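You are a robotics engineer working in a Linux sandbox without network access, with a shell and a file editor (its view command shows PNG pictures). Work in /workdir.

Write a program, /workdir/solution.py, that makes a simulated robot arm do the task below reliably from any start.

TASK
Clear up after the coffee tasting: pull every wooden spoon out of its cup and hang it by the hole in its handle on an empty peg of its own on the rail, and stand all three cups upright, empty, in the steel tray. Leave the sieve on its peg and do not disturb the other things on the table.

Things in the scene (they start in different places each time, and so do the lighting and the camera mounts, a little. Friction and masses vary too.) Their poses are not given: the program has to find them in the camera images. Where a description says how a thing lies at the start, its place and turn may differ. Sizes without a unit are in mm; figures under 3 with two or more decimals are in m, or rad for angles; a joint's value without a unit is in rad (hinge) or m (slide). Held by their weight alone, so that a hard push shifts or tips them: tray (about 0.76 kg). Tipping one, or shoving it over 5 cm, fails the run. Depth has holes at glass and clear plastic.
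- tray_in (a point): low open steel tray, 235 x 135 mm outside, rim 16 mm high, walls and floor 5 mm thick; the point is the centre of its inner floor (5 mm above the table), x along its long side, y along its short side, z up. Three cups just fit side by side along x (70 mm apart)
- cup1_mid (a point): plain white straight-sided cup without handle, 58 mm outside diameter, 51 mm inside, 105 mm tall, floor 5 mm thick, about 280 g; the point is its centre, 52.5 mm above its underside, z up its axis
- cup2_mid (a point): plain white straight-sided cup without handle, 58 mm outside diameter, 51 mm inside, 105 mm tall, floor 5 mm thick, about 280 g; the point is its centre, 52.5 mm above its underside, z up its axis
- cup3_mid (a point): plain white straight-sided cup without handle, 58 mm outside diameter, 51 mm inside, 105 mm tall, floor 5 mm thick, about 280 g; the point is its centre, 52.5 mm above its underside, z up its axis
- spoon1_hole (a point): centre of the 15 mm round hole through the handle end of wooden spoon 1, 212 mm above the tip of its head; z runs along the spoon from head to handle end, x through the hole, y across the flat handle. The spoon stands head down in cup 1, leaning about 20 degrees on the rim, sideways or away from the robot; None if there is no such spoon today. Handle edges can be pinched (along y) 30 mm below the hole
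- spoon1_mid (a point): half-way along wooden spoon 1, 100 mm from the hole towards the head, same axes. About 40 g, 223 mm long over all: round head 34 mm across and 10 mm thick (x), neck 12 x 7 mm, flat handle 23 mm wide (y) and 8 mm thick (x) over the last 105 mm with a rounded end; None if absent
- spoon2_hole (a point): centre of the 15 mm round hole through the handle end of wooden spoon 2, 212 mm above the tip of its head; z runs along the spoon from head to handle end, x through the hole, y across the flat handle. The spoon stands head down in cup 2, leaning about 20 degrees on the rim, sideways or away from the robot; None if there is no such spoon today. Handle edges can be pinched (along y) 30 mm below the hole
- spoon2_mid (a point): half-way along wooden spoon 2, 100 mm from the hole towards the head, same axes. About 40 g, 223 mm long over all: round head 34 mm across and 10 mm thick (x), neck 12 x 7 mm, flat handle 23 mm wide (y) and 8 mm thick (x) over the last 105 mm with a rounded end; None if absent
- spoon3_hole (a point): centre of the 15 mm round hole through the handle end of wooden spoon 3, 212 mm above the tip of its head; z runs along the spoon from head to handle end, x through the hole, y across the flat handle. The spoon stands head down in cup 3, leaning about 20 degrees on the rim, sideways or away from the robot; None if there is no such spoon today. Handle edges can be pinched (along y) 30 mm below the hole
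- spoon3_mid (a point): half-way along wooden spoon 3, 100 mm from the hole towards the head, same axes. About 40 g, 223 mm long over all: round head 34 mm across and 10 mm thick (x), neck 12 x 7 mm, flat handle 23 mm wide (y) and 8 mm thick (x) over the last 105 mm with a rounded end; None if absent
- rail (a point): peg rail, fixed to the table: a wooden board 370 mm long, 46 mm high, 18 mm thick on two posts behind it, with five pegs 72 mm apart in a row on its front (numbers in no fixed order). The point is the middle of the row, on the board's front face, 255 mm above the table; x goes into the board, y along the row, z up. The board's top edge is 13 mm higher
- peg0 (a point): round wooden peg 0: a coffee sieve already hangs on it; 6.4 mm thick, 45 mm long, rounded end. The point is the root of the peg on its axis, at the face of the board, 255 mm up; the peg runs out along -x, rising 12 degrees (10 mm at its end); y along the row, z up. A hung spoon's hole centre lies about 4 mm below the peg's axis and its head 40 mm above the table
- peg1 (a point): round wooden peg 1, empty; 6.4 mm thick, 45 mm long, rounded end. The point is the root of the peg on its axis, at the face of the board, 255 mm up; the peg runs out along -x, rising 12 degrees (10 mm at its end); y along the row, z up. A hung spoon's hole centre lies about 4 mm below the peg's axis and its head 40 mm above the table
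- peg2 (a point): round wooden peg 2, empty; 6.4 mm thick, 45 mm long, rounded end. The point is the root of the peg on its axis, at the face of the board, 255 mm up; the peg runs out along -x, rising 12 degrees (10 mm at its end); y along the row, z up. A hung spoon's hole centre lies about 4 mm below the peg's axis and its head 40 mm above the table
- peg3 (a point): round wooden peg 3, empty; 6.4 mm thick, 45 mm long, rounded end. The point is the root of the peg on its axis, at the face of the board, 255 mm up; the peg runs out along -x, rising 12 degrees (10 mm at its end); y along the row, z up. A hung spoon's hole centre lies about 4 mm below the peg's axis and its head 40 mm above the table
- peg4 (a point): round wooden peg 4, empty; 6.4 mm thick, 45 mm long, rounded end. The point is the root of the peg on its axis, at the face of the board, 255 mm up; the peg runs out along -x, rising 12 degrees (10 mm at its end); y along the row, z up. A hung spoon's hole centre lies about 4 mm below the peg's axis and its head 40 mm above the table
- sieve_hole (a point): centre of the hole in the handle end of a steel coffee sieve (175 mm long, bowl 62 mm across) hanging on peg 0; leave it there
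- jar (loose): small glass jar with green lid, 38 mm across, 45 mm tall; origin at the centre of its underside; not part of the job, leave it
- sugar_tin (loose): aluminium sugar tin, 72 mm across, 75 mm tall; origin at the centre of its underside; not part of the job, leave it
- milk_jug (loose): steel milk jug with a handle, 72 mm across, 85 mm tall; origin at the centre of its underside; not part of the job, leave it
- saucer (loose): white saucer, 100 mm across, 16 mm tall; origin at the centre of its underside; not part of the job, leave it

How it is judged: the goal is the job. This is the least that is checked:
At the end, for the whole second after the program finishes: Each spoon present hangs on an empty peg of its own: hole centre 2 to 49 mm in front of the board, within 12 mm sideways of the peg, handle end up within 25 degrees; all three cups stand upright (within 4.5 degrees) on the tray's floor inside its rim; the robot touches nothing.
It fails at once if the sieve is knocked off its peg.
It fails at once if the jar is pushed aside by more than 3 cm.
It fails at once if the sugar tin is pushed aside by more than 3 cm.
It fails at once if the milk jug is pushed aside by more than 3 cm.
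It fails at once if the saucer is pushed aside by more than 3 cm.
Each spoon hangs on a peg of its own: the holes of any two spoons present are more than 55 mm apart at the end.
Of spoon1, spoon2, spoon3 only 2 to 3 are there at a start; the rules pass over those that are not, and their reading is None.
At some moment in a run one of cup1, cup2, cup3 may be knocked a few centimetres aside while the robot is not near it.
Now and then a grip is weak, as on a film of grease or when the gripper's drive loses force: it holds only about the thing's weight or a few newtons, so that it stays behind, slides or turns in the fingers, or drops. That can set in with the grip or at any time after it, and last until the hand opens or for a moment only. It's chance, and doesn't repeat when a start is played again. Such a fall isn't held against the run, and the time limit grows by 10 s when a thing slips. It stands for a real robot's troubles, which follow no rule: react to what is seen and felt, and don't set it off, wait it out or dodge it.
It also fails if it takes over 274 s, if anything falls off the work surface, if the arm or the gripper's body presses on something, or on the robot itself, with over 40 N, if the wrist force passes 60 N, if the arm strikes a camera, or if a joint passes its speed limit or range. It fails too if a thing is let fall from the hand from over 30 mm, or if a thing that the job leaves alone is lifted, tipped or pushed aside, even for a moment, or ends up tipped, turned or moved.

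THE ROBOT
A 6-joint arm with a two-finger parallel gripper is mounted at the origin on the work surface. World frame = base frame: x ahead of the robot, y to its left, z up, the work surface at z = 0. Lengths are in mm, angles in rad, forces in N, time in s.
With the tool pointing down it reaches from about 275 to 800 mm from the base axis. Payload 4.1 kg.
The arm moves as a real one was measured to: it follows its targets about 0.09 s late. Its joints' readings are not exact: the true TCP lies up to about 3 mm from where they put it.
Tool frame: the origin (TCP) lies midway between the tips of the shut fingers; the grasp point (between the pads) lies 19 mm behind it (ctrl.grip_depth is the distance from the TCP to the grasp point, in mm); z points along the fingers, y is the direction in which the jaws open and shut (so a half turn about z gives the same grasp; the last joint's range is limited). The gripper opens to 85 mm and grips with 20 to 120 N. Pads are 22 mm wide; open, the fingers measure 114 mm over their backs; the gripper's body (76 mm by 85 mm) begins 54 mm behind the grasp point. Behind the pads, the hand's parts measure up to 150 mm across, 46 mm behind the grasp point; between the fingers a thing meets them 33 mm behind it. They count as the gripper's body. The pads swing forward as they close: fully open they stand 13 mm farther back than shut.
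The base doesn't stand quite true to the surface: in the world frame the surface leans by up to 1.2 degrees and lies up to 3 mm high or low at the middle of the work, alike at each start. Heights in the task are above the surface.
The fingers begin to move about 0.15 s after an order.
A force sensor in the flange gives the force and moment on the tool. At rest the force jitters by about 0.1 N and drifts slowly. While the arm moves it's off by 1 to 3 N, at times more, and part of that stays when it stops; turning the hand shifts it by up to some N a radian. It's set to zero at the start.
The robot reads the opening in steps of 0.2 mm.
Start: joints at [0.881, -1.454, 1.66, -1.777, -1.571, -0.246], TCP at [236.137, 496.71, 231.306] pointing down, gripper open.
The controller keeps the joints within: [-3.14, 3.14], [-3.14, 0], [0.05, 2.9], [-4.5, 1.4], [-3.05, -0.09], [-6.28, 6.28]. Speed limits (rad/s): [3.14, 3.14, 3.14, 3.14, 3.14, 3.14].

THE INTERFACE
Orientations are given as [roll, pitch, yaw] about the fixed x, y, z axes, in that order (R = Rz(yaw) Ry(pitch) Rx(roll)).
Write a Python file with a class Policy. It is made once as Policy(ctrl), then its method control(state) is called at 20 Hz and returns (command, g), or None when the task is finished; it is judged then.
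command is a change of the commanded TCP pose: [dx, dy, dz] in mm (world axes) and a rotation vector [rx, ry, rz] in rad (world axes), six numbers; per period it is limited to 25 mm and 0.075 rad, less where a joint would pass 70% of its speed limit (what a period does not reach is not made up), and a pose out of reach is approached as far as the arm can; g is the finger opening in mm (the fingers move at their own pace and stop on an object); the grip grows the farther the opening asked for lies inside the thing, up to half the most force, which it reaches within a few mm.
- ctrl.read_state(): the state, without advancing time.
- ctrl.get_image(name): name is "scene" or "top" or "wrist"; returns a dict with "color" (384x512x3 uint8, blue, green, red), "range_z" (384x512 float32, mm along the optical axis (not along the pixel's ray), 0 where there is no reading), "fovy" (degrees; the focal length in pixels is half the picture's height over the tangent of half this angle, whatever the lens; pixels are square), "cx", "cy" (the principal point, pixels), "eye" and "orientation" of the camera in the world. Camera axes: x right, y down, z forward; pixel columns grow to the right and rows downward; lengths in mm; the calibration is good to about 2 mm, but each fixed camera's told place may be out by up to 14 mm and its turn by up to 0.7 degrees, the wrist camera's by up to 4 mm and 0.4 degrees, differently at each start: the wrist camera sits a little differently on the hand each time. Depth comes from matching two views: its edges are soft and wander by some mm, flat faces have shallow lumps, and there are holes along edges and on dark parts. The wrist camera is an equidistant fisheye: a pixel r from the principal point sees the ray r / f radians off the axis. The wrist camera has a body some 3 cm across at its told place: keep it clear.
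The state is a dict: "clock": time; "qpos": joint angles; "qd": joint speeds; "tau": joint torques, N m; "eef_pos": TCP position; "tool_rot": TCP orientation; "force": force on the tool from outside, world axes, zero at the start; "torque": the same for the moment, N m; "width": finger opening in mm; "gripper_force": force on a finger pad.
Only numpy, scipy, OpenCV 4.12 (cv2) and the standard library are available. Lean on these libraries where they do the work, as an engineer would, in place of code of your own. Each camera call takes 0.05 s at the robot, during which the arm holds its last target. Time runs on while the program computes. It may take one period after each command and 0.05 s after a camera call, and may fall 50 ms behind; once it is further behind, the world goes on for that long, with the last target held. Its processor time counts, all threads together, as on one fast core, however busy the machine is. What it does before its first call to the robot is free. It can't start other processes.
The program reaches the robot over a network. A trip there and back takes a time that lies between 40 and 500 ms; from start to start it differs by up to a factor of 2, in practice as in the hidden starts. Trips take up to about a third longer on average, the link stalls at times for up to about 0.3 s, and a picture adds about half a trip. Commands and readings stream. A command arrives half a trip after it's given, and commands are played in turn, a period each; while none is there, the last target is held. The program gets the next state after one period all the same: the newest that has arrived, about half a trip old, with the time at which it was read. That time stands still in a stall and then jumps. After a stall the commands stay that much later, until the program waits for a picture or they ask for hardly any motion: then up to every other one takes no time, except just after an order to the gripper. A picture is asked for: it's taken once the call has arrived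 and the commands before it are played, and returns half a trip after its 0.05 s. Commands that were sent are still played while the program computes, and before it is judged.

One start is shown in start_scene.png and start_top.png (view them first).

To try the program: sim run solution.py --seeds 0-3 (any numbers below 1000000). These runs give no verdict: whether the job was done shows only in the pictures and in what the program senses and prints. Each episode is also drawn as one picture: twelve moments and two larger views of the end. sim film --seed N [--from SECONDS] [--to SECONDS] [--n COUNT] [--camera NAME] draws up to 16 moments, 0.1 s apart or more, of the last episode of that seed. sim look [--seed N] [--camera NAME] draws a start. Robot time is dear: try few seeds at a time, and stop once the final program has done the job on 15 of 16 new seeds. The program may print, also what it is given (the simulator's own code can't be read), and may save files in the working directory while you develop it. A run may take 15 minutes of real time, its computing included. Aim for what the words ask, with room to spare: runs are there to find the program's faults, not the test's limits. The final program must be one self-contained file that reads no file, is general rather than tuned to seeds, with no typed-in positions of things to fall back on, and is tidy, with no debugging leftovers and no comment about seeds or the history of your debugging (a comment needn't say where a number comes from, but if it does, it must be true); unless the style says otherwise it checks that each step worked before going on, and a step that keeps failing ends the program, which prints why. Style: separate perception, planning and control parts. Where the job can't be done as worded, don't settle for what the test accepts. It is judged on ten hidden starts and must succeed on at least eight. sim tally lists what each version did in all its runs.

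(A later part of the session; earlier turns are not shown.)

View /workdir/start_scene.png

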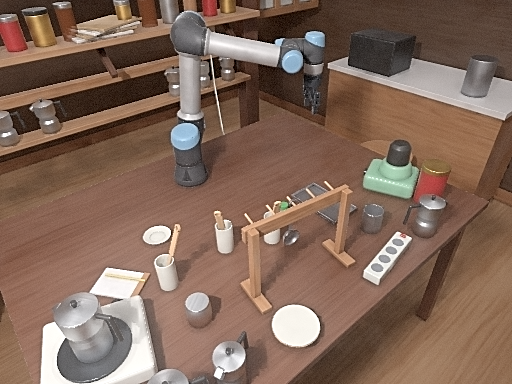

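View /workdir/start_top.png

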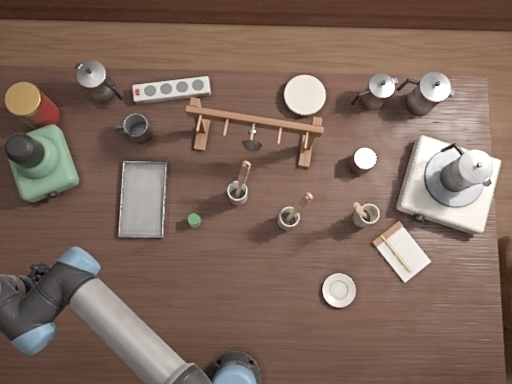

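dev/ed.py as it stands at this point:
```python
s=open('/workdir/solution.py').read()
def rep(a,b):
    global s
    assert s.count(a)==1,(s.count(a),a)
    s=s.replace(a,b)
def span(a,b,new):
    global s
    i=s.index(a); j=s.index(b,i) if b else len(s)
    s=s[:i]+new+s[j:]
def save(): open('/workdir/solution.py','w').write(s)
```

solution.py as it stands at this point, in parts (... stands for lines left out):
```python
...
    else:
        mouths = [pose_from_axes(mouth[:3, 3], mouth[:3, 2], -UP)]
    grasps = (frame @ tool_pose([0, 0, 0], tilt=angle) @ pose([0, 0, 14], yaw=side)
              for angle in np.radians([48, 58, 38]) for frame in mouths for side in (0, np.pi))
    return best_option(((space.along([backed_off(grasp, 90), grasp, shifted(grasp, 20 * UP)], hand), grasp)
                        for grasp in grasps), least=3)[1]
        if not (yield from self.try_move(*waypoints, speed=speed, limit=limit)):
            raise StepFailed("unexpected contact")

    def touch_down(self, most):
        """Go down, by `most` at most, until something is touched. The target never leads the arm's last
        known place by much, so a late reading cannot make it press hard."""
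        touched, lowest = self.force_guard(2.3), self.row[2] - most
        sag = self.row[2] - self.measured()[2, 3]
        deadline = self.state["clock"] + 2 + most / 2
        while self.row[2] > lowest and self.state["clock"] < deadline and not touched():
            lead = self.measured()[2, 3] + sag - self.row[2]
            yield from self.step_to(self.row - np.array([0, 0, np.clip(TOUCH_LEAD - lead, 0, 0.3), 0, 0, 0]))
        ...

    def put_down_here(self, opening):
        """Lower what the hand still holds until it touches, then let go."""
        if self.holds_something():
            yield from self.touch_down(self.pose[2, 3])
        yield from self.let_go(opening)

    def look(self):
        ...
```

```bash
cd /workdir/dev; python3 - <<'E'
from ed import *
rep("np.radians([48, 58, 38]) for","np.radians([48, 58, 38, 68]) for")
rep('''    def touch_down(self, most):''','''    def touch_down(self, most, cancelled=lambda: False):''')
rep('''< deadline and not touched():''','''< deadline and not (touched() or cancelled()):''')
rep('''        if self.holds_something():
            yield from self.touch_down(self.pose[2, 3])
''','''        yield from self.touch_down(self.pose[2, 3], cancelled=lambda: not self.holds_something())
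''')
save()
E
cd ..; sed -n 392,800p solution.py
```

```bash
cd /workdir; sed -n 800,1260p solution.py
```

```bash
cd /workdir; sed -n 1260,1530p solution.py; awk 'length>120{print FILENAME":"NR": "length}' solution.py
```

```text
        centre = PlanGrid.place([row, col])
        rim = thin_out(band[np.abs(norm(band[:, :2] - centre, axis=1) - ring_radius) < 6], 600)
        centre = robust_fit(lambda c: norm(rim[:, :2] - c, axis=1) - ring_radius, centre)
        if ring_covered(band, centre) > 0.7 and ring_covered(above, centre) < 0.45:
            cups.append(Cup(pose([*centre, 0])))
    return cups


def fit_lying_cup(lump, towards_mouth=None):
    """Pose (x up) of the cup on its side that these points show, or None."""
    if len(lump) < 200 or not 50 < np.percentile(lump[:, 2], 98) < 75:
        return None
    ridge = lump[lump[:, 2] > np.percentile(lump[:, 2], 98) - 8]
    axis = long_axis(ridge)
    ends = np.percentile((ridge - ridge.mean(axis=0)) @ axis, [1, 99])
    if abs(np.ptp(ends) - CUP_HEIGHT) > 30:
        return None
    centre = ridge.mean(axis=0) + axis * ends.mean() - UP * (CUP_RADIUS - 3)
    fits = [fit_shape(cup_distance, pose_from_axes(centre - way * CUP_HEIGHT / 2, way, UP), lump, free=range(5))
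            for way in (axis, -axis) if towards_mouth is None or way @ towards_mouth > 0]
    best = max(fits, key=lambda frame: match(cup_distance, frame, lump))
    return best if match(cup_distance, best, lump) > 0.5 else None


def refind_lying_cup(view, cup):
    """Pose of a fallen cup in a close view of its supposed mouth, which may turn out to be its underside."""
    points = view.points[view.points[:, 2] > TRAY_RIM + 3]
    lumps = clusters(points[cup_distance(local(cup.frame, points)) < 25])
    if not lumps:
        return None
    x, y, z = local(cup.frame, lumps[0]).T
    closed = np.sum((np.hypot(x, y) < CUP_RADIUS / 2) & (z > CUP_HEIGHT - 20)) > 200
    return fit_lying_cup(lumps[0], cup.frame[:3, 2] * (-1 if closed else 1))


def measure_held_cup(view):
    """Pose of the gripped cup in the tool frame, from its near wall and rim; None if there is none."""
    points = local(view.tool, view.points[view.colours.max(axis=1) > 70])
    near = points[between(points[:, 0], 8, 48) & (np.abs(points[:, 1]) < 20) & between(points[:, 2], -60, 60)]
    if len(near) < 600:
        return None
    rim = np.percentile(near[:, 2], 2)
    wall = near[between(near[:, 2], rim + 8, rim + 70)]
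    if len(wall) < 300:
        return None
    mouth = fit_shape(lambda p: np.hypot(p[:, 0], p[:, 1]) - CUP_RADIUS, pose([0, 0, rim], roll=np.pi),
                      wall, free=(0, 1, 4))
    return mouth @ pose([0, 0, -CUP_HEIGHT])


# ---- spoons

def spoon_distance(points):
    """Signed distance to the spoon's surface."""
    x, y, z = points.T
    handle = np.maximum(np.hypot(y, np.maximum(z, 0)) - HANDLE_WIDTH / 2, HANDLE_START - z)
    neck = np.hypot(y, z - np.clip(z, HEAD_CENTRE, HANDLE_START)) - NECK_WIDTH / 2
    head = np.hypot(y, z - HEAD_CENTRE) - HEAD_RADIUS
    outline = np.maximum(np.minimum(handle, np.minimum(neck, head)), HOLE_RADIUS - np.hypot(y, z))
    outside = np.column_stack([outline, np.abs(x) - HANDLE_THICKNESS / 2])
    return norm(np.maximum(outside, 0), axis=1) + np.minimum(outside.max(axis=1), 0)


def spoon_points(frame):
    grid = np.mgrid[-4:5:8, -15:16:5, -210:12:5].reshape(3, -1).T
    return apply(frame, grid[spoon_distance(grid) < 0.5])


def spoon_width(z):
    return HANDLE_WIDTH if z > HANDLE_START else NECK_WIDTH if z > HEAD_CENTRE + HEAD_RADIUS else 2 * HEAD_RADIUS


def fit_spoon(points, guesses, free=(0, 3, 4, 5)):
    """The best fit of the spoon to points that include its handle, or None if none matches them.
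    Each guess is a pair of directions: towards the handle end, and into the handle's visible face."""
    fits = []
    for towards_end, facing in guesses:
        frame = pose_from_axes(np.median(points, axis=0), towards_end, facing)
        for _ in range(2):
            x, y, z = local(frame, points).T
            end = np.percentile(z, 99.7)
            flat = between(z, end - 95, end - 8)
            if flat.sum() < 30:
                break
            middle = np.mean(np.percentile(y[flat], [2, 98]))
            frame = frame @ pose([np.median(x[flat]) + HANDLE_THICKNESS / 2, middle, end - HANDLE_END])
            frame = fit_shape(spoon_distance, frame, points, free)
        else:
            fits.append((match(spoon_distance, frame, points), frame))
            if fits[-1][0] > 0.9:
                break
    score, frame = max(fits, key=lambda fit: fit[0], default=(0, None))
    return frame if score > 0.5 else None


def find_standing_spoon(points, cup):
    """Pose of the spoon whose handle rises out of this cup, or None."""
    near = between(points[:, 2], CUP_HEIGHT + 15, 238) & (norm(points[:, :2] - cup.xy, axis=1) < 90)
    for lump in clusters(points[near])[:3]:
        if len(lump) < 60 or np.ptp(lump[:, 2]) < 50:
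            continue
        axis = long_axis(lump)
        axis *= np.sign(axis[2])
        middle = lump.mean(axis=0)
        foot = middle - axis * (middle[2] - CUP_HEIGHT / 2) / axis[2]
        if norm(foot[:2] - cup.xy) < CUP_RADIUS:
            leaning = pose_from_axes(middle, axis, -UP)
            return fit_spoon(lump, [(axis, (leaning @ pose(yaw=twist))[:3, 0]) for twist in (0, 0.9, -0.9)])
    return None


def is_wooden(colours):
    hue, saturation, _ = cv2.cvtColor(colours[None], cv2.COLOR_BGR2HSV)[0].T
    return between(hue, 9, 32) & (saturation > 40)


def fit_fallen_spoon(lump, points):
    """Pose of the spoon of which `lump` is a piece, or None; `points` may hold its other pieces."""
    if len(lump) < 80:
        return None
    x, y, z = local(pose_from_axes(lump.mean(axis=0), long_axis(lump), -UP), points).T
    pieces = points[(np.hypot(x, y) < HEAD_RADIUS + 5) & (np.abs(z) < 200)]
    if len(pieces) < 80:
        return None
    face, tree, fits = spoon_points(np.eye(4)), cKDTree(pieces), []
    face = face[face[:, 0] < 0]
    for axis in np.outer([1, -1], long_axis(pieces)):
        middle = pose_from_axes(np.median(pieces, axis=0), axis, -UP)
        tip, end = np.percentile(local(middle, pieces)[:, 2], [0.3, 99.7])
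        for hole in (end - HANDLE_END, tip + HEAD_RADIUS - HEAD_CENTRE):  # either end may be hidden
            frame = fit_shape(spoon_distance, middle @ pose([HANDLE_THICKNESS / 2, 0, hole]), pieces)
            covered = np.mean(tree.query(apply(frame, face))[0] < 4)
            fits.append((match(spoon_distance, frame, pieces), covered, frame))
    on_shape, covered, frame = max(fits, key=lambda fit: fit[0] * fit[1])
    return frame if on_shape > 0.6 and covered > 0.6 and match(spoon_distance, frame, lump) > 0.55 else None


def refind_spoon(view, spoon):
    """Pose of a known spoon in a close view, or None."""
    if spoon.cup:
        return find_standing_spoon(view.points, spoon.cup)
    points = view.points[view.points[:, 2] > 3]
    nearby = local(spoon.frame, points)
    lump = points[(spoon_distance(nearby) < 9) & (nearby[:, 0] < 0)]
    return fit_spoon(lump, [(spoon.frame[:3, 2], spoon.frame[:3, 0])]) if len(lump) > 300 else None


def measure_held_spoon(view, root=None):
    """Pose of the gripped spoon in the tool frame, or None; `root` is a peg that may run through its hole."""
    points = view.points[view.colours.max(axis=1) > 70]
    if root is not None:
        x, y, z = local(root @ pose(pitch=PEG_RISE), points).T
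        on_shaft = (x > -PEG_LENGTH - 3) & (np.hypot(y, z) < PEG_RADIUS + 2)
        points = points[~on_shaft & (local(root, points)[:, 0] < -4)]
    points = local(view.tool, points)
    x, y, z = points.T
    lumps = clusters(points[(np.abs(y) < 14) & between(z, -55, 45) & between(x, -70, 52)], 2.0)
    lumps = [lump for lump in lumps if len(lump) > 300 and np.min(norm(lump + [0, 0, 15], axis=1)) < 45]
    if not lumps:
        return None
    axis = long_axis(lumps[0] * [1, 0, 1])
    axis *= np.sign(axis @ [1, 0, -1])
    if np.ptp(np.percentile(lumps[0] @ axis, [2, 98])) > 25:
        frame = fit_spoon(lumps[0], [(axis, np.cross([0, -1, 0], axis))], free=(0, 4))
        if frame is not None and local(frame, [0, 0, -19])[2] < HANDLE_END + 5:
            return frame
    # A spoon that has swung in the fingers is seen end-on: only the top of its handle shows.
    axis = np.array([np.sin(END_ON_ANGLE), 0, -np.cos(END_ON_ANGLE)])
    points = np.vstack(lumps)
    top = points[points @ axis > np.percentile(points @ axis, 99) - 2]
    if len(top) < 150 or np.ptp(top[:, 1]) < 8:
        return None
    hole = np.mean(np.percentile(top, [5, 95], axis=0), axis=0) * [1, 0, 1] - axis * (HANDLE_END - 1)
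    return pose_from_axes(hole, axis, np.cross([0, -1, 0], axis))


def find_hung_spoon(points, root):
    """Pose of the spoon that hangs on the peg, or None."""
    body = local(root, below_peg(points, root))
    handle = body[body[:, 2] > HANDLE_START]
    if len(handle) < 40 or np.ptp(body[:, 2]) < 60:
        return None
    x, y, z = local(root, points).T
    if np.sum(between(x, -50, -2) & between(np.abs(y), 6, 15) & between(z, -10, 18)) < 8:
        return None
    return root @ pose([np.median(handle[:, 0]) + HANDLE_THICKNESS / 2, 0, 0])


# ---- the whole scene

def without_movables(points, scene):
    for cup in scene.cups:
        points = points[cup_distance(local(cup.frame, points)) > 14]
    for frame in [spoon.frame for spoon in scene.spoons] + list(scene.hung.values()):
        points = points[spoon_distance(local(frame, points)) > 14]
    on_rim = (np.abs(rim_distance(local(scene.tray, points))) < 7) & (points[:, 2] < TRAY_RIM + 2)
    return points[~on_rim & (points[:, 2] > np.where(over_tray(scene.tray, points), TRAY_FLOOR, 0) + 4)]


def filled_down(points, rail):
    """Make things solid down to the table, as their sides are often hidden; not so the board and what it bears."""
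    x, y, z = local(rail, points).T
    overhang = between(x, -70, 26) & (np.abs(y) < BOARD_LENGTH / 2 + 12) & (z > 60 - PEG_HEIGHT)
    columns = points[~overhang & between(points[:, 2], 30, 290)]
    filling = np.vstack([columns[columns[:, 2] > height] * [1, 1, 0] + height * UP for height in range(10, 290, 10)])
    return np.vstack([points, voxels(filling, 5.0)])


def add_fallen(points, wooden, scene):
    """Look for missing cups and spoons among the points that the first survey did not show."""
    def fresh(cloud):
        cloud = without_movables(cloud, scene)
        return cloud[scene.first_seen.query(cloud, distance_upper_bound=7)[0] > 7]

    for lump in clusters(fresh(points[~wooden]))[:10]:
        if len(scene.cups) < CUP_COUNT and (frame := fit_lying_cup(lump)) is not None:
            scene.cups.append(Cup(frame))
    x, y, z = local(scene.rail, points).T
    in_rail = between(x, -6, 55) & (np.abs(y) < BOARD_LENGTH / 2 + 10) & (z > 30 - PEG_HEIGHT)
    wood = fresh(points[wooden & ~in_rail])
    for lump in clusters(wood)[:10]:
        unexplained = len(without_movables(lump, scene)) > len(lump) / 2
        if unexplained and spoons_found(scene) < scene.spoon_count and (frame := fit_fallen_spoon(lump, wood)) is not None:
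            scene.spoons.append(Spoon(frame))


def empty_cups(scene):
    return [cup for cup in scene.cups if cup.upright and all(spoon.cup is not cup for spoon in scene.spoons)]


def spoons_found(scene):
    return len(scene.spoons) + len(scene.hung)


def all_found(scene):
    return len(scene.cups) == CUP_COUNT and spoons_found(scene) >= scene.spoon_count


def read_scene(views, scene=None):
    """Build the scene from the survey's views, or bring an earlier one up to date."""
    points = np.vstack([levelled(view) for view in views])
    raised = (points[:, 2] > 2.5) & (norm(points[:, :2], axis=1) > BASE_ZONE)
    points, colours = points[raised], np.vstack([view.colours for view in views])[raised]
    if scene is None:
        rail = find_rail(points)
        scene = Scene(rail, find_tray(points), find_sieve_peg(points, rail))
    else:
        scene.tray = refine_tray(points, scene.tray)
    scene.cups = find_upright_cups(points)
    scene.spoons = [Spoon(frame, cup) for cup in scene.cups if (frame := find_standing_spoon(points, cup)) is not None]
    scene.hung = {peg: frame for peg in range(len(PEG_OFFSETS)) if peg != scene.sieve_peg
                  and (frame := find_hung_spoon(points, peg_root(scene.rail, peg))) is not None}
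    if scene.first_seen and not all_found(scene):
        add_fallen(points, is_wooden(colours), scene)
    seen = voxels(without_movables(points, scene), 5.0, min_count=3)
    scene.fixtures = filled_down(seen, scene.rail)
    if all_found(scene):
        scene.spoon_count = spoons_found(scene)
        scene.first_seen = scene.first_seen or cKDTree(seen)
    return scene


def track_cups(scene, view):
    """Update the upright cups in this view, and their spoons; returns the cups that were seen."""
    seen = []
    known = [cup for cup in scene.cups if cup.upright]
    found = find_upright_cups(view.points)
    pairs = sorted((norm(a.xy - b.xy), i, j) for i, a in enumerate(known) for j, b in enumerate(found))
    for distance, i, j in pairs:
        cup = known[i]
        if distance > 80 or cup in seen or found[j] is None:
            continue
        change = np.append(found[j].xy - cup.xy, 0)
        cup.frame, found[j] = found[j].frame, None
        seen.append(cup)
        for spoon in scene.spoons:
            if spoon.cup is cup:
                spoon.frame = shifted(spoon.frame, change)
    return seen


def track_spoon(scene, view, spoon):
    """Update a spoon from a close view; False if it is not there. If its cup is hidden, that moves with it."""
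    cup_seen = spoon.cup in track_cups(scene, view)
    frame = refind_spoon(view, spoon)
    if frame is None:
        return False
    if spoon.cup and not cup_seen:
        in_cup = [0, 0, HEAD_CENTRE + 35]
        change = apply(frame, in_cup) - apply(spoon.frame, in_cup)
        if norm(change) > 5:
            spoon.cup.frame = shifted(spoon.cup.frame, change * [1, 1, 0])
    spoon.frame = frame
    return True


# ====================================================================== planning

JOINT_LOW = np.array([-3.0, -3.0, 0.25, -4.4, -2.85, -6.2])
JOINT_HIGH = np.array([3.0, -0.15, 2.7, 1.3, -0.3, 6.2])
ARM_RADIUS = 56.0
CAMERA_PLACE = (83.0, -12.0, -143.0)

SPOON_OPENING = 48.0
PAD_SWING = 2.4                              # the pads come this much lower as they close on a spoon
PINCH_BELOW_HOLE, PINCH_BITE = 30.0, 12.0    # the bite is how far the fingertips reach past the handle's axis
PINCH_ANGLES = np.radians([59, 66, 52, 73])  # between the tool's axis and the spoon's, best first
FLAT_PINCH_ANGLES = np.radians([64, 58, 70])
FETCH_LIFT, FETCH_SPEED = 28.0, 150.0
HANG_LEAN = np.radians(5)
PEG_STANDOFF = 60.0
CUP_BITE = 40.0                              # fingertips this far below the rim
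CARRY_HEIGHT, CARRY_SPEED = TRAY_RIM + 10, 110.0
ROOM = 15.0                                  # clearance that is enough


def arm_posture(frames):
    """Inverse kinematics (elbow up) for tool poses (n, 4, 4): the joint angles, and the centres
    of spheres that cover the forearm and the wrist. Poses out of reach give NaN."""
    upper, fore, shoulder, sideways, wrist_link, tool_length = 425.0, 392.2, 162.5, 133.3, 99.7, 272.9
    axis = frames[:, :3, 2]
    wrist2 = frames[:, :3, 3] - tool_length * axis
    with np.errstate(invalid="ignore"):
        q1 = np.arctan2(wrist2[:, 1], wrist2[:, 0]) - np.arcsin(sideways / norm(wrist2[:, :2], axis=1))
        out = np.column_stack([np.cos(q1), np.sin(q1), 0 * q1])
        left = np.cross(UP, out)
        q5 = -np.arccos(np.sum(axis * left, axis=1))
        link = np.cross(axis, left)
        link /= norm(link, axis=1, keepdims=True)
        corner = wrist2 - wrist_link * link
        wrist1 = corner - sideways * left
        r, z = np.sum(wrist1 * out, axis=1), wrist1[:, 2] - shoulder
        q3 = np.arccos((r ** 2 + z ** 2 - upper ** 2 - fore ** 2) / (2 * upper * fore))
        q2 = -np.arctan2(z, r) - np.arctan2(fore * np.sin(q3), upper + fore * np.cos(q3))
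        q4 = -np.arctan2(link[:, 2], np.sum(link * out, axis=1)) - np.pi / 2 - q2 - q3
    camera_side = frames[:, :3, 0]
    q6 = np.arctan2(np.sum(np.cross(link, camera_side) * axis, axis=1), np.sum(link * camera_side, axis=1))
    elbow = upper * np.cos(q2)[:, None] * out + (shoulder - upper * np.sin(q2))[:, None] * UP
    forearm = np.linspace(wrist1, elbow, 9, axis=1)
    wrist = np.stack([wrist1 - 20 * left, wrist1 + 65 * left, corner - 15 * link, corner + 45 * link,
                      wrist2, wrist2 - 20 * axis], axis=1)
    return np.column_stack([q1, q2, q3, q4, q5, q6]), forearm, wrist


def hand_spheres(opening):
    """The hand as rows of x, y, z, radius in the tool frame."""
    half = opening / 2
    side = [(0, half + 5, -10, 10), (0, half + 5, -23, 10), (0, half + 7, -37, 12),
            (0, 24 + 0.65 * half, -55, 16), (0, 36 + 0.5 * half, -69, 18), (0, 44 + 0.35 * half, -87, 19),
            (0, 44 + 0.15 * half, -106, 19), (0, 4 + 0.85 * half, -60, 17), (21, 22, -92, 21), (-21, 22, -92, 21)]
    mirrored = [(x, -y, z, r) for x, y, z, r in side]
    centre = [(0, 0, -120, 44), (0, 0, -160, 44), (0, 0, -215, 48), (*CAMERA_PLACE, 30), (50, 0, -155, 22)]
    return np.array(side + mirrored + centre, float)


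def placed_spheres(frame, heights, radii):
    return np.column_stack([apply(frame, np.outer(heights, UP)), np.broadcast_to(radii, len(heights))])


def spoon_spheres(frame):
    heights = np.linspace(HEAD_CENTRE, 0, 14)
    return placed_spheres(frame, heights, np.where(heights < HEAD_CENTRE + 5, 15, 9))


def cup_spheres(frame):
    return placed_spheres(frame, np.linspace(CUP_RADIUS - 5, CUP_HEIGHT - CUP_RADIUS + 12, 4), CUP_RADIUS)


def cup_points(frame):
    angle, z = (a.ravel() for a in np.meshgrid(np.linspace(0, 2 * np.pi, 30), np.linspace(5, CUP_HEIGHT, 11)))
    return apply(frame, np.column_stack([CUP_RADIUS * np.cos(angle), CUP_RADIUS * np.sin(angle), z]))


def tray_points(frame):
    grid = np.mgrid[-115:116:5, -65:66:5, TRAY_RIM:TRAY_RIM + 1].reshape(3, -1).T
    return apply(frame, grid[np.abs(rim_distance(grid)) < 1])


class Space:
    """Clearance of the robot, and of what it carries, from the scene less the `ignored` cups and spoons."""
    FAR = 50.0

    def __init__(self, scene, ignored=(), with_tray=True):
        parts = [scene.fixtures] + [spoon_points(frame) for frame in scene.hung.values()]
        parts += [cup_points(cup.frame) for cup in scene.cups if cup not in ignored]
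        parts += [spoon_points(spoon.frame) for spoon in scene.spoons if spoon not in ignored]
        self.tree = cKDTree(np.vstack(parts + ([tray_points(scene.tray)] if with_tray else [])))

    def sphere_clearance(self, centres, radii):
        distance = self.tree.query(centres, distance_upper_bound=np.max(radii) + self.FAR)[0]
        return np.minimum(np.min(distance - radii, axis=-1), self.FAR)

    def clearances(self, frames, spheres):
        """The clearance at each tool pose; -inf where the arm cannot take it."""
        frames = np.reshape(frames, (-1, 4, 4))
        joints, forearm, wrist = map(np.nan_to_num, arm_posture(frames))
        in_range = np.where(between(joints, JOINT_LOW, JOINT_HIGH).all(axis=1), np.inf, -np.inf)
        hand = np.einsum("nij,kj->nki", frames[:, :3, :3], spheres[:, :3]) + frames[:, None, :3, 3]
        arm = np.concatenate([forearm, wrist], axis=1)
        from_forearm = np.min(norm(hand[:, :, None] - forearm[:, None], axis=3) - spheres[:, 3, None], axis=(1, 2))
        bulky = spheres[:, 3] > 11  # all but the fingertips, which may reach down to the table
        from_table = np.minimum((hand[..., 2] - spheres[:, 3])[:, bulky].min(axis=1), arm[..., 2].min(axis=1) - ARM_RADIUS)
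        return np.min([in_range, from_forearm - ARM_RADIUS, from_table, self.sphere_clearance(hand, spheres[:, 3]),
                       self.sphere_clearance(arm, ARM_RADIUS)], axis=0)

    def clearance(self, frames, spheres):
        return self.clearances(frames, spheres).min()

    def along(self, waypoints, spheres):
```

```text
    def along(self, waypoints, spheres):
        """The least clearance on the straight moves through these tool poses."""
        return self.clearance(to_frames(knots_through(to_row(waypoints[0]), waypoints[1:])), spheres)


# ---- trajectories, as rows of x, y, z, roll, pitch, yaw

ROW_WEIGHTS = np.array([1, 1, 1, 200, 200, 200])  # makes a turn comparable with a distance


def to_row(frame, previous=None):
    """The pose as a row, its angles continuing from `previous` without winding up the last joint."""
    row = np.concatenate([frame[:3, 3], Rotation.from_matrix(frame[:3, :3]).as_euler("xyz")])
    if previous is not None:
        row[3:] = previous[3:] + wrap(row[3:] - previous[3:])
        if abs(row[5]) > 4.2 and abs(row[5] - previous[5]) > 0.6:
            row[5] = wrap(row[5])
    return row


def to_frames(rows):
    frames = np.tile(np.eye(4), (len(rows), 1, 1))
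    frames[:, :3, :3] = Rotation.from_euler("xyz", rows[:, 3:]).as_matrix()
    frames[:, :3, 3] = rows[:, :3]
    return frames


def knots_through(start, waypoints):
    """Closely spaced rows on the straight moves from `start` through the waypoints."""
    knots = [start]
    for frame in waypoints:
        end = to_row(frame, knots[-1])
        knots.extend(np.linspace(knots[-1], end, int(norm((end - knots[-1]) * ROW_WEIGHTS) / 15) + 2)[1:])
    return np.array(knots)


def trajectory(start, waypoints, speed, turn_rate=1.15, joint_rate=1.6):
    """One row per period through the waypoints, within the speed limits and with a soft start and stop."""
    knots = knots_through(start, waypoints)
    attitudes = Rotation.from_euler("xyz", knots[:, 3:])
    joint_steps = np.nan_to_num(wrap(np.diff(arm_posture(to_frames(knots))[0], axis=0)))
    spans = np.max([norm(np.diff(knots[:, :3], axis=0), axis=1) / speed,
                    (attitudes[1:] * attitudes[:-1].inv()).magnitude() / turn_rate,
                    np.abs(joint_steps).max(axis=1) / joint_rate], axis=0)
    times = np.concatenate([[0], np.cumsum(spans + 1e-6)])
    window = np.hanning(11 if speed > 100 else 7)
    ticks = PERIOD * np.arange(1 - len(window), np.ceil(times[-1] / PERIOD) + len(window) - 1)
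    return np.column_stack([np.convolve(np.interp(ticks, times, column), window / window.sum(), "valid")
                            for column in knots.T])[1:]


def at_height(frame, height):
    return shifted(frame, UP * max(0.0, height - frame[2, 3]))


def backed_off(frame, distance):
    return frame @ pose([0, 0, -distance])


def places_around(xy, distances):
    """Places near `xy`, nearest first, and at each distance those towards the robot first."""
    turns = np.arctan2(-xy[1], -xy[0]) + np.radians([0, 30, -30, 60, -60, 90, -90, 135, -135, 180])
    return [xy + distance * np.array([np.cos(turn), np.sin(turn)])
            for distance in distances for turn in (turns if distance else turns[:1])]


def search_route(space, start, goal, spheres, least):
    """Rows of a route that keeps a clearance of `least`, by RRT-Connect; None if none is found."""
    spread = np.array([60, 60, 60, 0.05, 0.2, 0.35])
    rng = np.random.default_rng(0)

    def advance(a, b):
        """How far the straight way from a to b is clear, and whether that is all the way."""
        rows = np.linspace(a, b, int(norm((b - a) * ROW_WEIGHTS) / 10) + 2)
        blocked = space.clearances(to_frames(rows), spheres) < least
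        return (rows[max(np.argmax(blocked) - 2, 0)], False) if blocked.any() else (b, True)

    def grow(tree, target):
        branch = tree[np.argmin(norm((np.array([branch[-1] for branch in tree]) - target) * ROW_WEIGHTS, axis=1))]
        end, arrived = advance(branch[-1], target)
        if arrived or norm((end - branch[-1]) * ROW_WEIGHTS) > 5:
            tree.append(branch + [end])
        return arrived

    trees = [[start]], [[goal]]
    for turn in range(400):
        tree, other = trees[turn % 2], trees[1 - turn % 2]
        grow(tree, tree[rng.integers(len(tree))][-1] + spread * (rng.normal(size=6) + [0, 0, 0.5, 0, 0, 0]))
        if grow(other, tree[-1][-1]):
            rest, route = trees[0][-1] + trees[1][-1][::-1], [start]
            while rest:
                last = next((k for k in range(len(rest))[::-1] if advance(route[-1], rest[k])[1]), 0)
                route, rest = route + [rest[last]], rest[last + 1:]
            return np.array(route[1:])
    return None


def plan_transit(space, start, goal, spheres, speed):
    """A trajectory to the goal: the quickest roomy one of straight and up-across-down, or, if those
    are blocked, a searched one. None if there is none."""
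    here = to_frames(start[None])[0]
    least = max(min(8, space.clearance([here, goal], spheres) - 2), -30)
    options = []
    for route in [[goal]] + [[at_height(here, z), at_height(goal, z), goal] for z in (190, 260, 330, 390, 450, 510)]:
        rows = trajectory(start, route, speed)
        room = space.clearances(to_frames(rows), spheres)
        if room.min() > least - 2:
            options.append((np.sum(1 + 25 * np.maximum(1 - room / 45, 0) ** 2), rows))
    if options:
        return min(options, key=lambda option: option[0])[1]
    route = search_route(space, start, to_row(goal, start), spheres, least)
    if route is None:
        return None
    return np.vstack([trajectory(a, to_frames(b[None]), min(speed, 150)) for a, b in zip([start, *route], route)])


def best_option(options, least=0.0, enough=ROOM):
    """From (clearance, value) pairs in order of preference: the first with enough room, else the
    roomiest. The value is None if none has more than `least`."""
    best = (least, None)
    for clearance, value in options:
        if clearance >= enough:
            return clearance, value
        if clearance > best[0]:
            best = (clearance, value)
    return best


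# ---- spoons

def tip_height(scene, tool):
    """Height of the lower corner of the shut pads above the table or the tray's floor."""
    corners = apply(tool, [[PAD_HALF_WIDTH, 0, 0], [-PAD_HALF_WIDTH, 0, 0]])
    return corners[:, 2].min() - floor_height(scene.tray, tool[:3, 3])


def pinch_pose(scene, spoon_frame, angle, below_hole=PINCH_BELOW_HOLE):
    """Tool pose that pinches the spoon's edges, as deep as what it lies on allows."""
    tool = spoon_frame @ tool_pose([0, 0, -below_hole], tilt=angle) @ pose([0, 0, PINCH_BITE])
    return backed_off(tool, max(1 - tip_height(scene, tool), 0) / max(-tool[2, 2], 0.3))


def look_pose(grasp):
    """Where the hand stops for a close look before it pinches."""
    return at_height(backed_off(grasp, 60), grasp[2, 3] + 68)


def pinch_room(space, grasp):
    if grasp[2, 2] > -0.3:
        return -np.inf
    return space.along([look_pose(grasp), backed_off(grasp, 40), grasp], hand_spheres(SPOON_OPENING))


def plan_lift(space, spoon, grasp):
    """Clearance and tool poses for lifting the gripped spoon. One in a cup is straightened as far as
    there is room, and drawn out with its head on the cup's axis, clear of the wall."""
    held = inv(grasp) @ spoon.frame
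    spheres = np.vstack([hand_spheres(HANDLE_WIDTH), spoon_spheres(held)[-5:]])
    if spoon.cup is None:
        poses = [shifted(grasp, 70 * UP)]
        return space.along([grasp, *poses], spheres), poses
    head = apply(spoon.frame, [0, 0, HEAD_CENTRE])
    to_upright = Rotation.align_vectors(UP, spoon.frame[:3, 2])[0]

    def options():
        for share in (1.0, 0.65, 0.3, 0.0):
            turned = pose([0, 0, 0], *(to_upright ** share).as_euler("xyz")) @ shifted(grasp, -head)
            poses = [shifted(turned, [*spoon.cup.xy, z]) for z in (head[2] + 45, CUP_HEIGHT + HEAD_RADIUS + 25)]
            yield space.along([grasp, *poses], spheres), poses

    return best_option(options(), enough=1.5 * ROOM)


def plan_pinch(scene, spoon):
    """Clearance and tool pose for pinching and lifting the spoon by its handle so that it can be hung."""
    space, frame = Space(scene, [spoon]), spoon.frame

    def options():
        for side in (0, np.pi):
            for angle in PINCH_ANGLES if frame[2, 2] > 0.4 else FLAT_PINCH_ANGLES:
                grasp = pinch_pose(scene, frame @ pose(yaw=side), angle)
                room = pinch_room(space, grasp)
                if room > 0:
                    yield min(room, plan_lift(space, spoon, grasp)[0]), grasp

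    return best_option(options())


def fetch_pinches(scene, space, frame):
    """The roomiest tool poses for pinching a fallen spoon anywhere; its round head can be pinched askew too."""
    spots = [(pose([0, 0, z]), 0) for z in (-120, -75, -150, -PINCH_BELOW_HOLE)]
    spots += [(pose([0, 0, HEAD_CENTRE], roll=turn), 6) for turn in np.radians([0, 20, -20, 40, -40])]
    options = []
    for spot, drawback in spots:
        grasps = [pinch_pose(scene, frame @ spot, angle, 0) @ pose(yaw=side)
                  for angle in np.radians([90, 105, 120, 70, 135]) for side in (0, np.pi)]
        room, grasp = max(((pinch_room(space, grasp), grasp) for grasp in grasps), key=lambda option: option[0])
        if room > 4:
            options.append((min(room, 20) - drawback, grasp))
    return [grasp for _, grasp in sorted(options, key=lambda option: -option[0])]


def open_places(scene, space, frame):
    """Poses near `frame` in which a spoon could lie flat with room to pinch its handle."""
    middle, body, places = pose([0, 0, HANDLE_START]), spoon_spheres(np.eye(4)), []
    for xy in places_around((frame @ middle)[:2, 3], (70, 130, 190, 250, 310, 370)):
        for yaw in np.radians(np.arange(0, 360, 30)):
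            flat = pose([*xy, HANDLE_THICKNESS / 2 + 1], pitch=np.pi / 2, yaw=yaw) @ inv(middle)
            centres = apply(flat, body[:, :3])
            if (between(norm(centres[:, :2], axis=1), BASE_ZONE + 30, 750).all() and not over_tray(scene.tray, centres).any()
                    and space.sphere_clearance(centres, body[:, 3]) > ROOM
                    and pinch_room(space, pinch_pose(scene, flat, FLAT_PINCH_ANGLES[0])) > ROOM):
                places.append(flat)
    return sorted(places, key=lambda flat: np.dot(gap(frame @ middle, flat @ middle), (1, 80)))


def plan_fetch(scene, spoon):
    """Tool poses for gripping a fallen spoon and for laying it in the open, or None."""
    space = Space(scene, [spoon])
    grasps = fetch_pinches(scene, space, spoon.frame)
    places = open_places(scene, space, spoon.frame) if grasps else []
    for grasp in grasps[:4]:
        held = inv(grasp) @ spoon.frame
        spheres = np.vstack([hand_spheres(HANDLE_WIDTH), spoon_spheres(held)])
        place = best_option(((pinch_room(space, flat @ inv(held)), flat @ inv(held)) for flat in places), 5)[1]
        if place is not None:
            start, goal = (shifted(frame, FETCH_LIFT * UP) for frame in (grasp, place))
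            if plan_transit(space, to_row(start), goal, spheres, FETCH_SPEED) is not None:
                return grasp, place
    return None


def plan_return(scene, tool, held):
    """Tool poses that lower the gripped spoon straight into an empty cup and lean it over; or None."""
    spheres = np.vstack([hand_spheres(SPOON_OPENING), spoon_spheres(held)[-5:]])
    from_head = pose([0, 0, -HEAD_CENTRE]) @ inv(held)

    def options():
        for cup in sorted(empty_cups(scene), key=lambda c: norm(c.xy - tool[:2, 3])):
            space = Space(scene, [cup])
            for yaw in (heading(tool), 0, 0.8, -0.8, 1.5, -1.5):
                tip = pose([*cup.xy, floor_height(scene.tray, cup.frame[:3, 3]) + HEAD_RADIUS], yaw=yaw)
                heads = [pose([0, 0, CUP_HEIGHT + 20]), pose([0, 0, CUP_FLOOR + 20]),
                         pose([-8, 0, CUP_FLOOR + 3], pitch=np.radians(14))]
                poses = [tip @ head @ from_head for head in heads]
                yield space.along(poses, spheres), poses

    return best_option(options())[1]


def on_peg(root, distance):
    """Pose of a spoon whose hole is on the peg's axis, `distance` in front of the board."""
    return root @ pose([-distance, 0, distance * np.tan(PEG_RISE)], pitch=HANG_LEAN)


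def off_peg(root, tool):
    """Where the hand withdraws to after letting go of a spoon."""
    return shifted(tool, root[:3, :3] @ [-65, 0, 30])


def thread_depth(held):
    """How near the board the hole may come before the fingertips do; None if the grip is unfit for hanging."""
    corners = np.array([[-PAD_HALF_WIDTH, 0, 0], [PAD_HALF_WIDTH, 0, 0]])
    reach = local(held @ pose(pitch=-HANG_LEAN), corners)[:, 0].max()
    angle = np.degrees(np.arccos(-held[2, 2]))
    return max(reach, 8) + 8 if 33 < angle < 80 and reach < 22 else None


def choose_peg(scene, held, near):
    """The nearest empty peg with room, if possible not next to the sieve nor over a fallen spoon; or None."""
    space = Space(scene)
    spheres = np.vstack([hand_spheres(HANDLE_WIDTH), spoon_spheres(held)[:-6]])
    taken = {scene.sieve_peg, *scene.hung}
    fallen = [apply(spoon.frame, [0, 0, HEAD_CENTRE])[:2] for spoon in scene.spoons if not spoon.cup]

    def cost(peg):
        place = peg_root(scene.rail, peg)[:2, 3]
        over_fallen = sum(max(200 - norm(place - head), 0) for head in fallen)
        return norm(place - near) + 300 * (abs(peg - scene.sieve_peg) == 1) + 8 * over_fallen

    def options():
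        for peg in sorted(set(range(len(PEG_OFFSETS))) - taken, key=cost):
            root = peg_root(scene.rail, peg)
            ready, half_on = (on_peg(root, distance) @ inv(held) for distance in (PEG_STANDOFF, 40))
            yield min(space.along([shifted(ready, 40 * UP), ready, half_on], spheres),
                      space.along([half_on, off_peg(root, half_on)], hand_spheres(SPOON_OPENING))), peg

    return best_option(options())[1]


# ---- cups

def slot_place(tray, slot):
    return apply(tray, [SLOT_OFFSETS[slot], 0, 0])[:2]


def slot_of(tray, cup):
    """The slot in which the cup stands, or None."""
    x, y, _ = local(tray, cup.frame[:3, 3])
    slot = int(np.argmin(np.abs(SLOT_OFFSETS - x)))
    return slot if cup.upright and abs(x - SLOT_OFFSETS[slot]) < 8 and abs(y) < 25 else None


def choose_cup(scene):
    """The next cup and its slot, or None: the empty cup nearest the tray goes to the farthest free slot."""
    slots = {cup: slot_of(scene.tray, cup) for cup in scene.cups}
    free = set(range(len(SLOT_OFFSETS))) - set(slots.values())
    waiting = [cup for cup in empty_cups(scene) if slots[cup] is None]
    if not waiting:
        return None
    cup = min(waiting, key=lambda c: norm(c.xy - scene.tray[:2, 3]))
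    if over_tray(scene.tray, cup.frame[:3, 3]):
        return cup, min(free, key=lambda slot: norm(slot_place(scene.tray, slot) - cup.xy))
    return cup, max(free, key=lambda slot: norm(slot_place(scene.tray, slot)))


def cup_grasp_pose(xy, yaw, underside=0.0):
    return tool_pose([*xy, underside + CUP_HEIGHT - CUP_BITE], yaw)


def room_from_above(space, xy, yaw):
    return space.along([cup_grasp_pose(xy, yaw, z) for z in (5, 130)], hand_spheres(FULLY_OPEN))


def open_from_above(space, xy, least):
    return any(room_from_above(space, xy, yaw) > least for yaw in np.radians(np.arange(0, 360, 30)))


def plan_cup_grasp(scene, cup, slot, earlier=None):
    """The hand's (yaw at the cup, yaw at the slot), or None. At the slot the jaws open across the tray.
    An `earlier` choice is kept while it is clear."""
    space, places = Space(scene, [cup]), (cup.xy, slot_place(scene.tray, slot))

    def room(yaws):
        return min(room_from_above(space, xy, yaw) for xy, yaw in zip(places, yaws))

    if earlier and room(earlier) > ROOM / 2:
        return earlier
    choices = ((yaw + turn, yaw) for turn in np.radians([0, 20, -20, 45, -45, 70, -70, 90, -90, 135, -135, 180])
               for yaw in heading(scene.tray) + np.array([0, np.pi]))
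    return best_option(((room(yaws), yaws) for yaws in choices), least=1)[1]


def plan_low_route(space, start, goal, spheres):
    """Corners (x, y) of the best way round the obstacles for the tool held like `goal`."""
    cell, ends = 10.0, np.array([start[:2, 3], goal[:2, 3]])
    corner = ends.min(axis=0) - 160
    shape = tuple(np.ceil((np.ptp(ends, axis=0) + 320) / cell).astype(int))
    nodes = np.indices(shape).reshape(2, -1).T * cell + corner
    offsets = apply(goal, spheres[:, :3]) - np.append(ends[1], 0)

    def room(places):
        centres = np.column_stack([places, np.zeros(len(places))])[:, None] + offsets
        return np.where(between(norm(places, axis=1), 300, 780), space.sphere_clearance(centres, spheres[:, 3]), -1)

    clearance = room(nodes)
    toll = 1 + 60 * np.clip(1 - clearance / 35, 0, 2) ** 2
    tree = cKDTree(nodes)
    a, b = tree.query_pairs(1.5 * cell, output_type="ndarray").T
    graph = sparse.csr_matrix((norm(nodes[a] - nodes[b], axis=1) * (toll[a] + toll[b]), (a, b)), (len(nodes),) * 2)
    first, last = tree.query(ends)[1]
    towards_goal = dijkstra(graph, directed=False, indices=last, return_predecessors=True)[1]
    chain = [first]
    while chain[-1] != last:
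        chain.append(towards_goal[chain[-1]])
    route = np.vstack([ends[0], nodes[chain[1:-1]], ends[1]])
    return cv2.approxPolyDP(np.float32(route), 0.6 * cell, False)[:, 0].astype(float)


def over_slot(tray, slot, yaw, held):
    """Tool pose that has the gripped cup at carrying height above the slot."""
    tool = cup_grasp_pose((0, 0), yaw, CARRY_HEIGHT)
    return shifted(tool, np.append(slot_place(tray, slot) - (tool @ held)[:2, 3], 0))


def plan_carry(scene, cup, start, held, goal):
    """Trajectory that takes the lifted cup to `goal`: low over the table and round things if there is
    such a way, else by any clear way. None if there is none."""
    space, here = Space(scene, [cup], with_tray=False), to_frames(start[None])[0]
    spheres = np.vstack([hand_spheres(2 * CUP_RADIUS), cup_spheres(held)])
    least = min(4, space.clearance([here, goal], spheres) - 2)
    shadow = placed_spheres(held, [12 - CARRY_HEIGHT], CUP_RADIUS)  # keeps the cup from passing over flat things
    corners = plan_low_route(space, here, goal, np.vstack([spheres[spheres[:, 2] > -150], shadow]))
    low = [shifted(goal, np.append(xy - goal[:2, 3], 0)) for xy in corners[1:-1]] + [goal]
    away = low[0][:3, 3] - here[:3, 3]
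    turning_later = [shifted(here, away * min(0.7, 50 / (norm(away) + 1e-6)))] + low
    for route in (low, turning_later):
        rows = trajectory(start, route, CARRY_SPEED)
        if space.clearance(to_frames(rows), spheres) > least:
            return rows
    return plan_transit(space, start, goal, spheres, CARRY_SPEED)


def next_leg(tray, start, rows):
    """The next part of a carry: up to just before the tray's rim or, from there, slowly the rest."""
    if over_tray(tray, start[:3], CUP_RADIUS + 35):
        return trajectory(start, to_frames(rows[::-2][::-1]), CARRY_SPEED / 2)
    stop = np.argmax(over_tray(tray, rows[:, :3], CUP_RADIUS + 12))
    return trajectory(start, to_frames(rows[stop::-2][::-1]), CARRY_SPEED)


def can_stand(scene, cup, xy):
    """Whether the cup can be stood at `xy`, clear of other things and of the tray's rim."""
    column = cup_spheres(pose([*xy, -12]))
    return Space(scene, [cup]).sphere_clearance(column[:, :3], column[:, 3]) > 1


def plan_slanted_grasp(scene, cup):
    """Tool pose that grips a cup near its rim at a slant to its axis, or None. It suits a cup on its
    side, which can then be stood up, and one that stands too near the rail to be gripped from above."""
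    space, hand = Space(scene, [cup]), hand_spheres(FULLY_OPEN)
    mouth = cup.frame @ pose([0, 0, CUP_HEIGHT - 14])
    if cup.upright:
        mouths = [mouth @ pose(yaw=heading(scene.rail) + turn) for turn in np.radians([0, 30, -30, 60, -60])]
    else:
        mouths = [pose_from_axes(mouth[:3, 3], mouth[:3, 2], -UP)]
    grasps = (frame @ tool_pose([0, 0, 0], tilt=angle) @ pose([0, 0, 14], yaw=side)
              for angle in np.radians([48, 58, 38, 68]) for frame in mouths for side in (0, np.pi))
    return best_option(((space.along([backed_off(grasp, 90), grasp, shifted(grasp, 20 * UP)], hand), grasp)
                        for grasp in grasps), least=3)[1]


def plan_standing_place(scene, cup, held):
    """Tool pose that stands the gripped cup on a free part of the table, or None."""
    space, hand = Space(scene, [cup]), hand_spheres(FULLY_OPEN)
    distances = (60, 120, 180) if cup.upright else (0, 60, 120, 180)
    unturned = heading(cup.frame @ inv(held)) - heading(inv(held))

    def options():
        for xy in places_around(apply(cup.frame, [0, 0, CUP_HEIGHT / 2])[:2], distances):
            free = space.sphere_clearance(np.array([[*xy, 10], [*xy, 70]]), CUP_RADIUS) > ROOM
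            if free and not over_tray(scene.tray, np.append(xy, 0)) and open_from_above(space, xy, 1.5 * ROOM):
                for turn in np.radians([0, 45, -45, 90, -90, 180]):
                    tool = pose([*xy, 0], yaw=unturned + turn) @ inv(held)
                    yield space.along([shifted(tool, 20 * UP), tool, backed_off(tool, 60)], hand), tool

    return best_option(options(), least=3)[1]


# ======================================================================= control

TOUCH_LEAD = 0.9


class Arm:
    """Motion, gripper and camera. Methods that take time are generators of controller commands."""

    def __init__(self, ctrl):
        self.ctrl = ctrl
        self.state = ctrl.read_state()
        self.to_table = np.eye(4)
        self.row = to_row(self.measured())
        self.opening = FULLY_OPEN
        self.gripping = False
        self.camera_shift = None

    @property
    def pose(self):
        return pose(self.row[:3], *self.row[3:])

    def measured(self):
```

```text
    def measured(self):
        return self.to_table @ pose(self.state["eef_pos"], *self.state["tool_rot"])

    def level(self, surface):
        """From now on work in the frame of `surface`."""
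        self.row = to_row(inv(surface) @ self.pose, self.row)
        self.to_table = inv(surface) @ self.to_table

    def step_to(self, row):
        before = self.pose
        self.row = np.array(row)
        after, to_world = self.pose, self.to_table[:3, :3].T
        turn = Rotation.from_matrix(after[:3, :3] @ before[:3, :3].T).as_rotvec()
        yield np.concatenate([to_world @ (after[:3, 3] - before[:3, 3]), to_world @ turn]), self.opening

    def hold(self, seconds):
        end = self.state["clock"] + seconds
        while self.state["clock"] < end:
            yield np.zeros(6), self.opening

    def settle(self, guard=None):
        """Wait for the arm to reach its target; False if `guard` trips first."""
        deadline = self.state["clock"] + 1.2
        yield np.zeros(6), self.opening
        while self.state["clock"] < deadline:
            yield np.zeros(6), self.opening
            if guard and guard():
                return False
            distance, angle = gap(self.measured(), self.pose)
            if distance < 0.9 and angle < 0.004 and np.abs(self.state["qd"]).max() < 0.02:
                return True
        if gap(self.measured(), self.pose)[0] > 3:
            self.row = to_row(self.measured(), self.row)
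            raise StepFailed("the arm did not reach its target")
        return True

    def force_guard(self, limit):
        """A test for a force that rises faster than the sensor's offset drifts."""
        offset, recent = self.state["force"].copy(), []

        def tripped():
            recent.append(self.state["force"] - offset)
            offset[:] += 0.03 * recent[-1]
            return norm(np.mean(recent[-2:], axis=0)) > limit

        return tripped

    def load_guard(self):
        """A test for a grip that weakens, or a carried weight that leaves the hand."""
        lifts = [self.state["force"][2]]

        def tripped():
            lifts.append(self.state["force"][2])
            return not self.grip_is_firm() or (len(lifts) > 6 and np.mean(lifts[-3:]) - np.median(lifts[-25:-3]) > 1.9)

        return tripped

    def play(self, rows, guard):
        """Play a trajectory; returns the rows played and whether it ended before `guard` tripped."""
        played = [self.row]
        for row in rows:
            yield from self.step_to(row)
            played.append(self.row)
            if guard():
                return played, False
        return played, (yield from self.settle(guard))

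    def follow(self, rows, limit=14.0):
        """Play a trajectory. On contact, back up to where that began and return False."""
        played, completed = yield from self.play(rows, self.force_guard(limit))
        if not completed:
            now = to_row(self.measured(), self.row)
            reached = np.argmin(norm((np.array(played) - now) * ROW_WEIGHTS, axis=1))
            for row in [self.row] + played[max(reached - 3, 0):][::-1]:
                yield from self.step_to(row)
            yield from self.settle()
        return completed

    def carry(self, rows, watch_load):
        """Play a trajectory with a heavy thing in the hand, stopping at once if something feels wrong."""
        contact, slip = self.force_guard(8), self.load_guard()
        _, completed = yield from self.play(rows, lambda: contact() or (watch_load and slip()))
        if not completed:
            yield from self.settle()

    def try_move(self, *waypoints, speed=150.0, limit=14.0):
        return (yield from self.follow(trajectory(self.row, waypoints, speed), limit))

    def move(self, *waypoints, speed=150.0, limit=14.0):
        if not (yield from self.try_move(*waypoints, speed=speed, limit=limit)):
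            raise StepFailed("unexpected contact")

    def touch_down(self, most, cancelled=lambda: False):
        """Go down, by `most` at most, until something is touched. The target never leads the arm's last
        known place by much, so a late reading cannot make it press hard."""
        touched, lowest = self.force_guard(2.3), self.row[2] - most
        sag = self.row[2] - self.measured()[2, 3]
        deadline = self.state["clock"] + 2 + most / 2
        while self.row[2] > lowest and self.state["clock"] < deadline and not (touched() or cancelled()):
            lead = self.measured()[2, 3] + sag - self.row[2]
            yield from self.step_to(self.row - np.array([0, 0, np.clip(TOUCH_LEAD - lead, 0, 0.3), 0, 0, 0]))
        yield from self.step_to(self.row + np.array([0, 0, 1.2 * TOUCH_LEAD, 0, 0, 0]))
        yield from self.settle()

    def grip(self, opening):
        """Order a finger opening and wait until the fingers have moved and stopped."""
        before, self.opening, self.gripping = self.state["width"], opening, False
        yield from self.hold(0.25)
        for _ in range(20):
            width = self.state["width"]
            yield from self.hold(0.09)
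            arrived = abs(width - opening) < 1.5 or (opening < before and before - width > 2)
            if arrived and abs(self.state["width"] - width) < 0.3:
                break

    def holds_something(self):
        return self.gripping and self.state["width"] > self.opening + 3

    def grip_is_firm(self):
        return self.state["gripper_force"] > 25

    def let_go(self, opening, distance=60.0):
        yield from self.grip(opening)
        yield from self.move(backed_off(self.pose, distance))

    def close_on(self, size):
        """Grip a thing of this width; let go again and fail if it does not feel right."""
        before = self.opening
        yield from self.grip(max(size - 9, 0))
        width, force = self.state["width"], self.state["gripper_force"]
        if abs(width - size) > 4.5 or not self.grip_is_firm():
            yield from self.let_go(before)
            raise StepFailed(f"bad grip: {width:.0f} mm and {force:.0f} N on a thing {size:.0f} mm wide")
        self.gripping = True

    def put_down_here(self, opening):
        """Lower what the hand still holds until it touches, then let go."""
        yield from self.touch_down(self.pose[2, 3], cancelled=lambda: not self.holds_something())
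        yield from self.let_go(opening)

    def look(self):
        """A view from the wrist camera. The first one, with the hand open, also calibrates its mount."""
        image = self.ctrl.get_image("wrist")
        if self.camera_shift is None:
            self.camera_shift = camera_correction(image, inv(self.to_table) @ self.pose)
        camera = shifted(self.to_table @ told_camera(image), self.pose[:3, :3] @ self.camera_shift)
        return make_view(image, camera, self.pose, self.state["width"])


# ======================================================================= the job

# Viewpoints that cover the table in front of the robot, and further ones for when a thing is missing.
SURVEY_POSES = [tool_pose([400, 270, 400], tilt=0.35), tool_pose([400, 0, 400], tilt=0.35),
                tool_pose([400, -280, 400], tilt=0.35), tool_pose([520, 0, 400], tilt=0.8)]
SEARCH_POSES = [tool_pose([680, -180, 400], tilt=0.4), tool_pose([680, 180, 400], tilt=0.4),
                tool_pose([320, 180, 380]), tool_pose([320, -180, 380])]
MAX_FAILURES = 5


def required(value, trouble):
    if value is None:
        raise StepFailed(trouble)
    return value


class Job:
    """The sequence of steps. Each checks its result; after a failure the scene is surveyed anew."""

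    def __init__(self, arm):
        self.arm = arm
        self.scene = None

    def log(self, text):
        print(f"{self.arm.state['clock']:6.1f} s  {text}")

    def run(self):
        failures, survey = Counter(), (self.survey,)
        step = survey
        while step:
            action, *arguments = step
            name = action.__name__.replace("_", " ")
            try:
                yield from action(*arguments)
            except StepFailed as failure:
                failures[name] += 1
                self.log(f"{name} failed: {failure}")
                if failures[name] >= MAX_FAILURES:
                    self.log(f"giving up: {name} failed {MAX_FAILURES} times")
                    return
                if self.arm.holds_something():
                    self.log("giving up: what the hand holds cannot be put down")
                    return
                step = survey
            else:
                step = self.next_step() or (None if step is survey else survey)
        self.log("done: the spoons hang on the rail and the cups stand in the tray")

    def next_step(self):
        """Spoons come first, fallen ones before hung ones crowd the rail. A spoon that cannot be
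        reached or hung yet waits until the empty cups have been cleared away."""
        scene = self.scene
        fallen = [spoon for spoon in scene.spoons if not spoon.cup]
        for spoon in fallen:
            if plan_pinch(scene, spoon)[0] > ROOM / 2:
                return self.hang_spoon, spoon
            if plan := plan_fetch(scene, spoon):
                return self.fetch_spoon, spoon, *plan
        for cup in scene.cups:
            if not cup.upright and (plan_slanted_grasp(scene, cup) is not None or not (scene.spoons or choose_cup(scene))):
                return self.restand_cup, cup
        standing = {spoon: plan_pinch(scene, spoon) for spoon in scene.spoons if spoon.cup}
        for spoon in sorted(standing, key=lambda s: (-min(standing[s][0], ROOM), -s.frame[0, 3])):
            room, grasp = standing[spoon]
            if room > ROOM / 3 and choose_peg(scene, inv(grasp) @ spoon.frame, spoon.cup.xy) is not None:
                return self.hang_spoon, spoon
        if choice := choose_cup(scene):
            cup, slot = choice
            reachable = open_from_above(Space(scene, [cup]), cup.xy, ROOM / 3)
            return (self.move_cup, cup, slot) if reachable else (self.restand_cup, cup)
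        for spoon, (room, _) in standing.items():
            if room <= ROOM / 3 and plan_slanted_grasp(scene, spoon.cup) is not None:
                return self.restand_cup, spoon.cup
        return (self.hang_spoon, scene.spoons[0]) if scene.spoons else None

    def transit(self, goal, load=np.empty((0, 4)), ignored=(), speed=330.0):
        arm = self.arm
        spheres = np.vstack([hand_spheres(max(arm.opening, arm.state["width"])), load])
        rows = plan_transit(Space(self.scene, ignored), arm.row, goal, spheres, speed)
        if not (yield from arm.follow(required(rows, "no clear way for the arm"))):
            raise StepFailed("unexpected contact on the way")

    def survey(self):
        arm = self.arm
        if self.scene is None:
            yield from arm.move(at_height(arm.pose, 330), speed=250)
        else:
            yield from self.transit(at_height(SURVEY_POSES[0], arm.pose[2, 3]))
        arm.opening = FULLY_OPEN
        views = yield from self.sweep(SURVEY_POSES)
        if self.scene is None:
            surface = fit_surface(np.vstack([view.points[::8] for view in views]))
            arm.level(surface)
            views = [view.moved(inv(surface)) for view in views]
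        scene = self.scene = read_scene(views, self.scene)
        if len(scene.cups) <= CUP_COUNT and not all_found(scene):
            read_scene(views + (yield from self.sweep(SEARCH_POSES)), scene)
        fallen = sum(not cup.upright for cup in scene.cups) + sum(not spoon.cup for spoon in scene.spoons)
        placed = sum(slot_of(scene.tray, cup) is not None for cup in scene.cups)
        self.log(f"survey: {placed} of {len(scene.cups)} cups in the tray, "
                 f"{len(scene.hung)} of {spoons_found(scene)} spoons hung, {fallen} things fallen")
        if not all_found(scene):
            raise StepFailed(f"expected {CUP_COUNT} cups and at least {scene.spoon_count} spoons")

    def sweep(self, poses):
        views = []
        for frame in poses:
            yield from self.arm.move(frame, speed=350)
            views.append(self.arm.look())
        return views

    # ---- spoons

    def hang_spoon(self, spoon):
        arm, scene = self.arm, self.scene
        grasp = yield from self.sight_spoon(spoon)
        lift = required(plan_lift(Space(scene, [spoon]), spoon, grasp)[1], "no room to lift the spoon")
        held = inv(grasp) @ spoon.frame
        yield from self.pinch(spoon, grasp)
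        yield from self.lift_spoon(spoon, lift)
        try:
            held = self.check_spoon(arm.look())
solution.py:614: 123
solution.py:793: 123
solution.py:1009: 125
solution.py:1468: 123
solution.py:1714: 124
```

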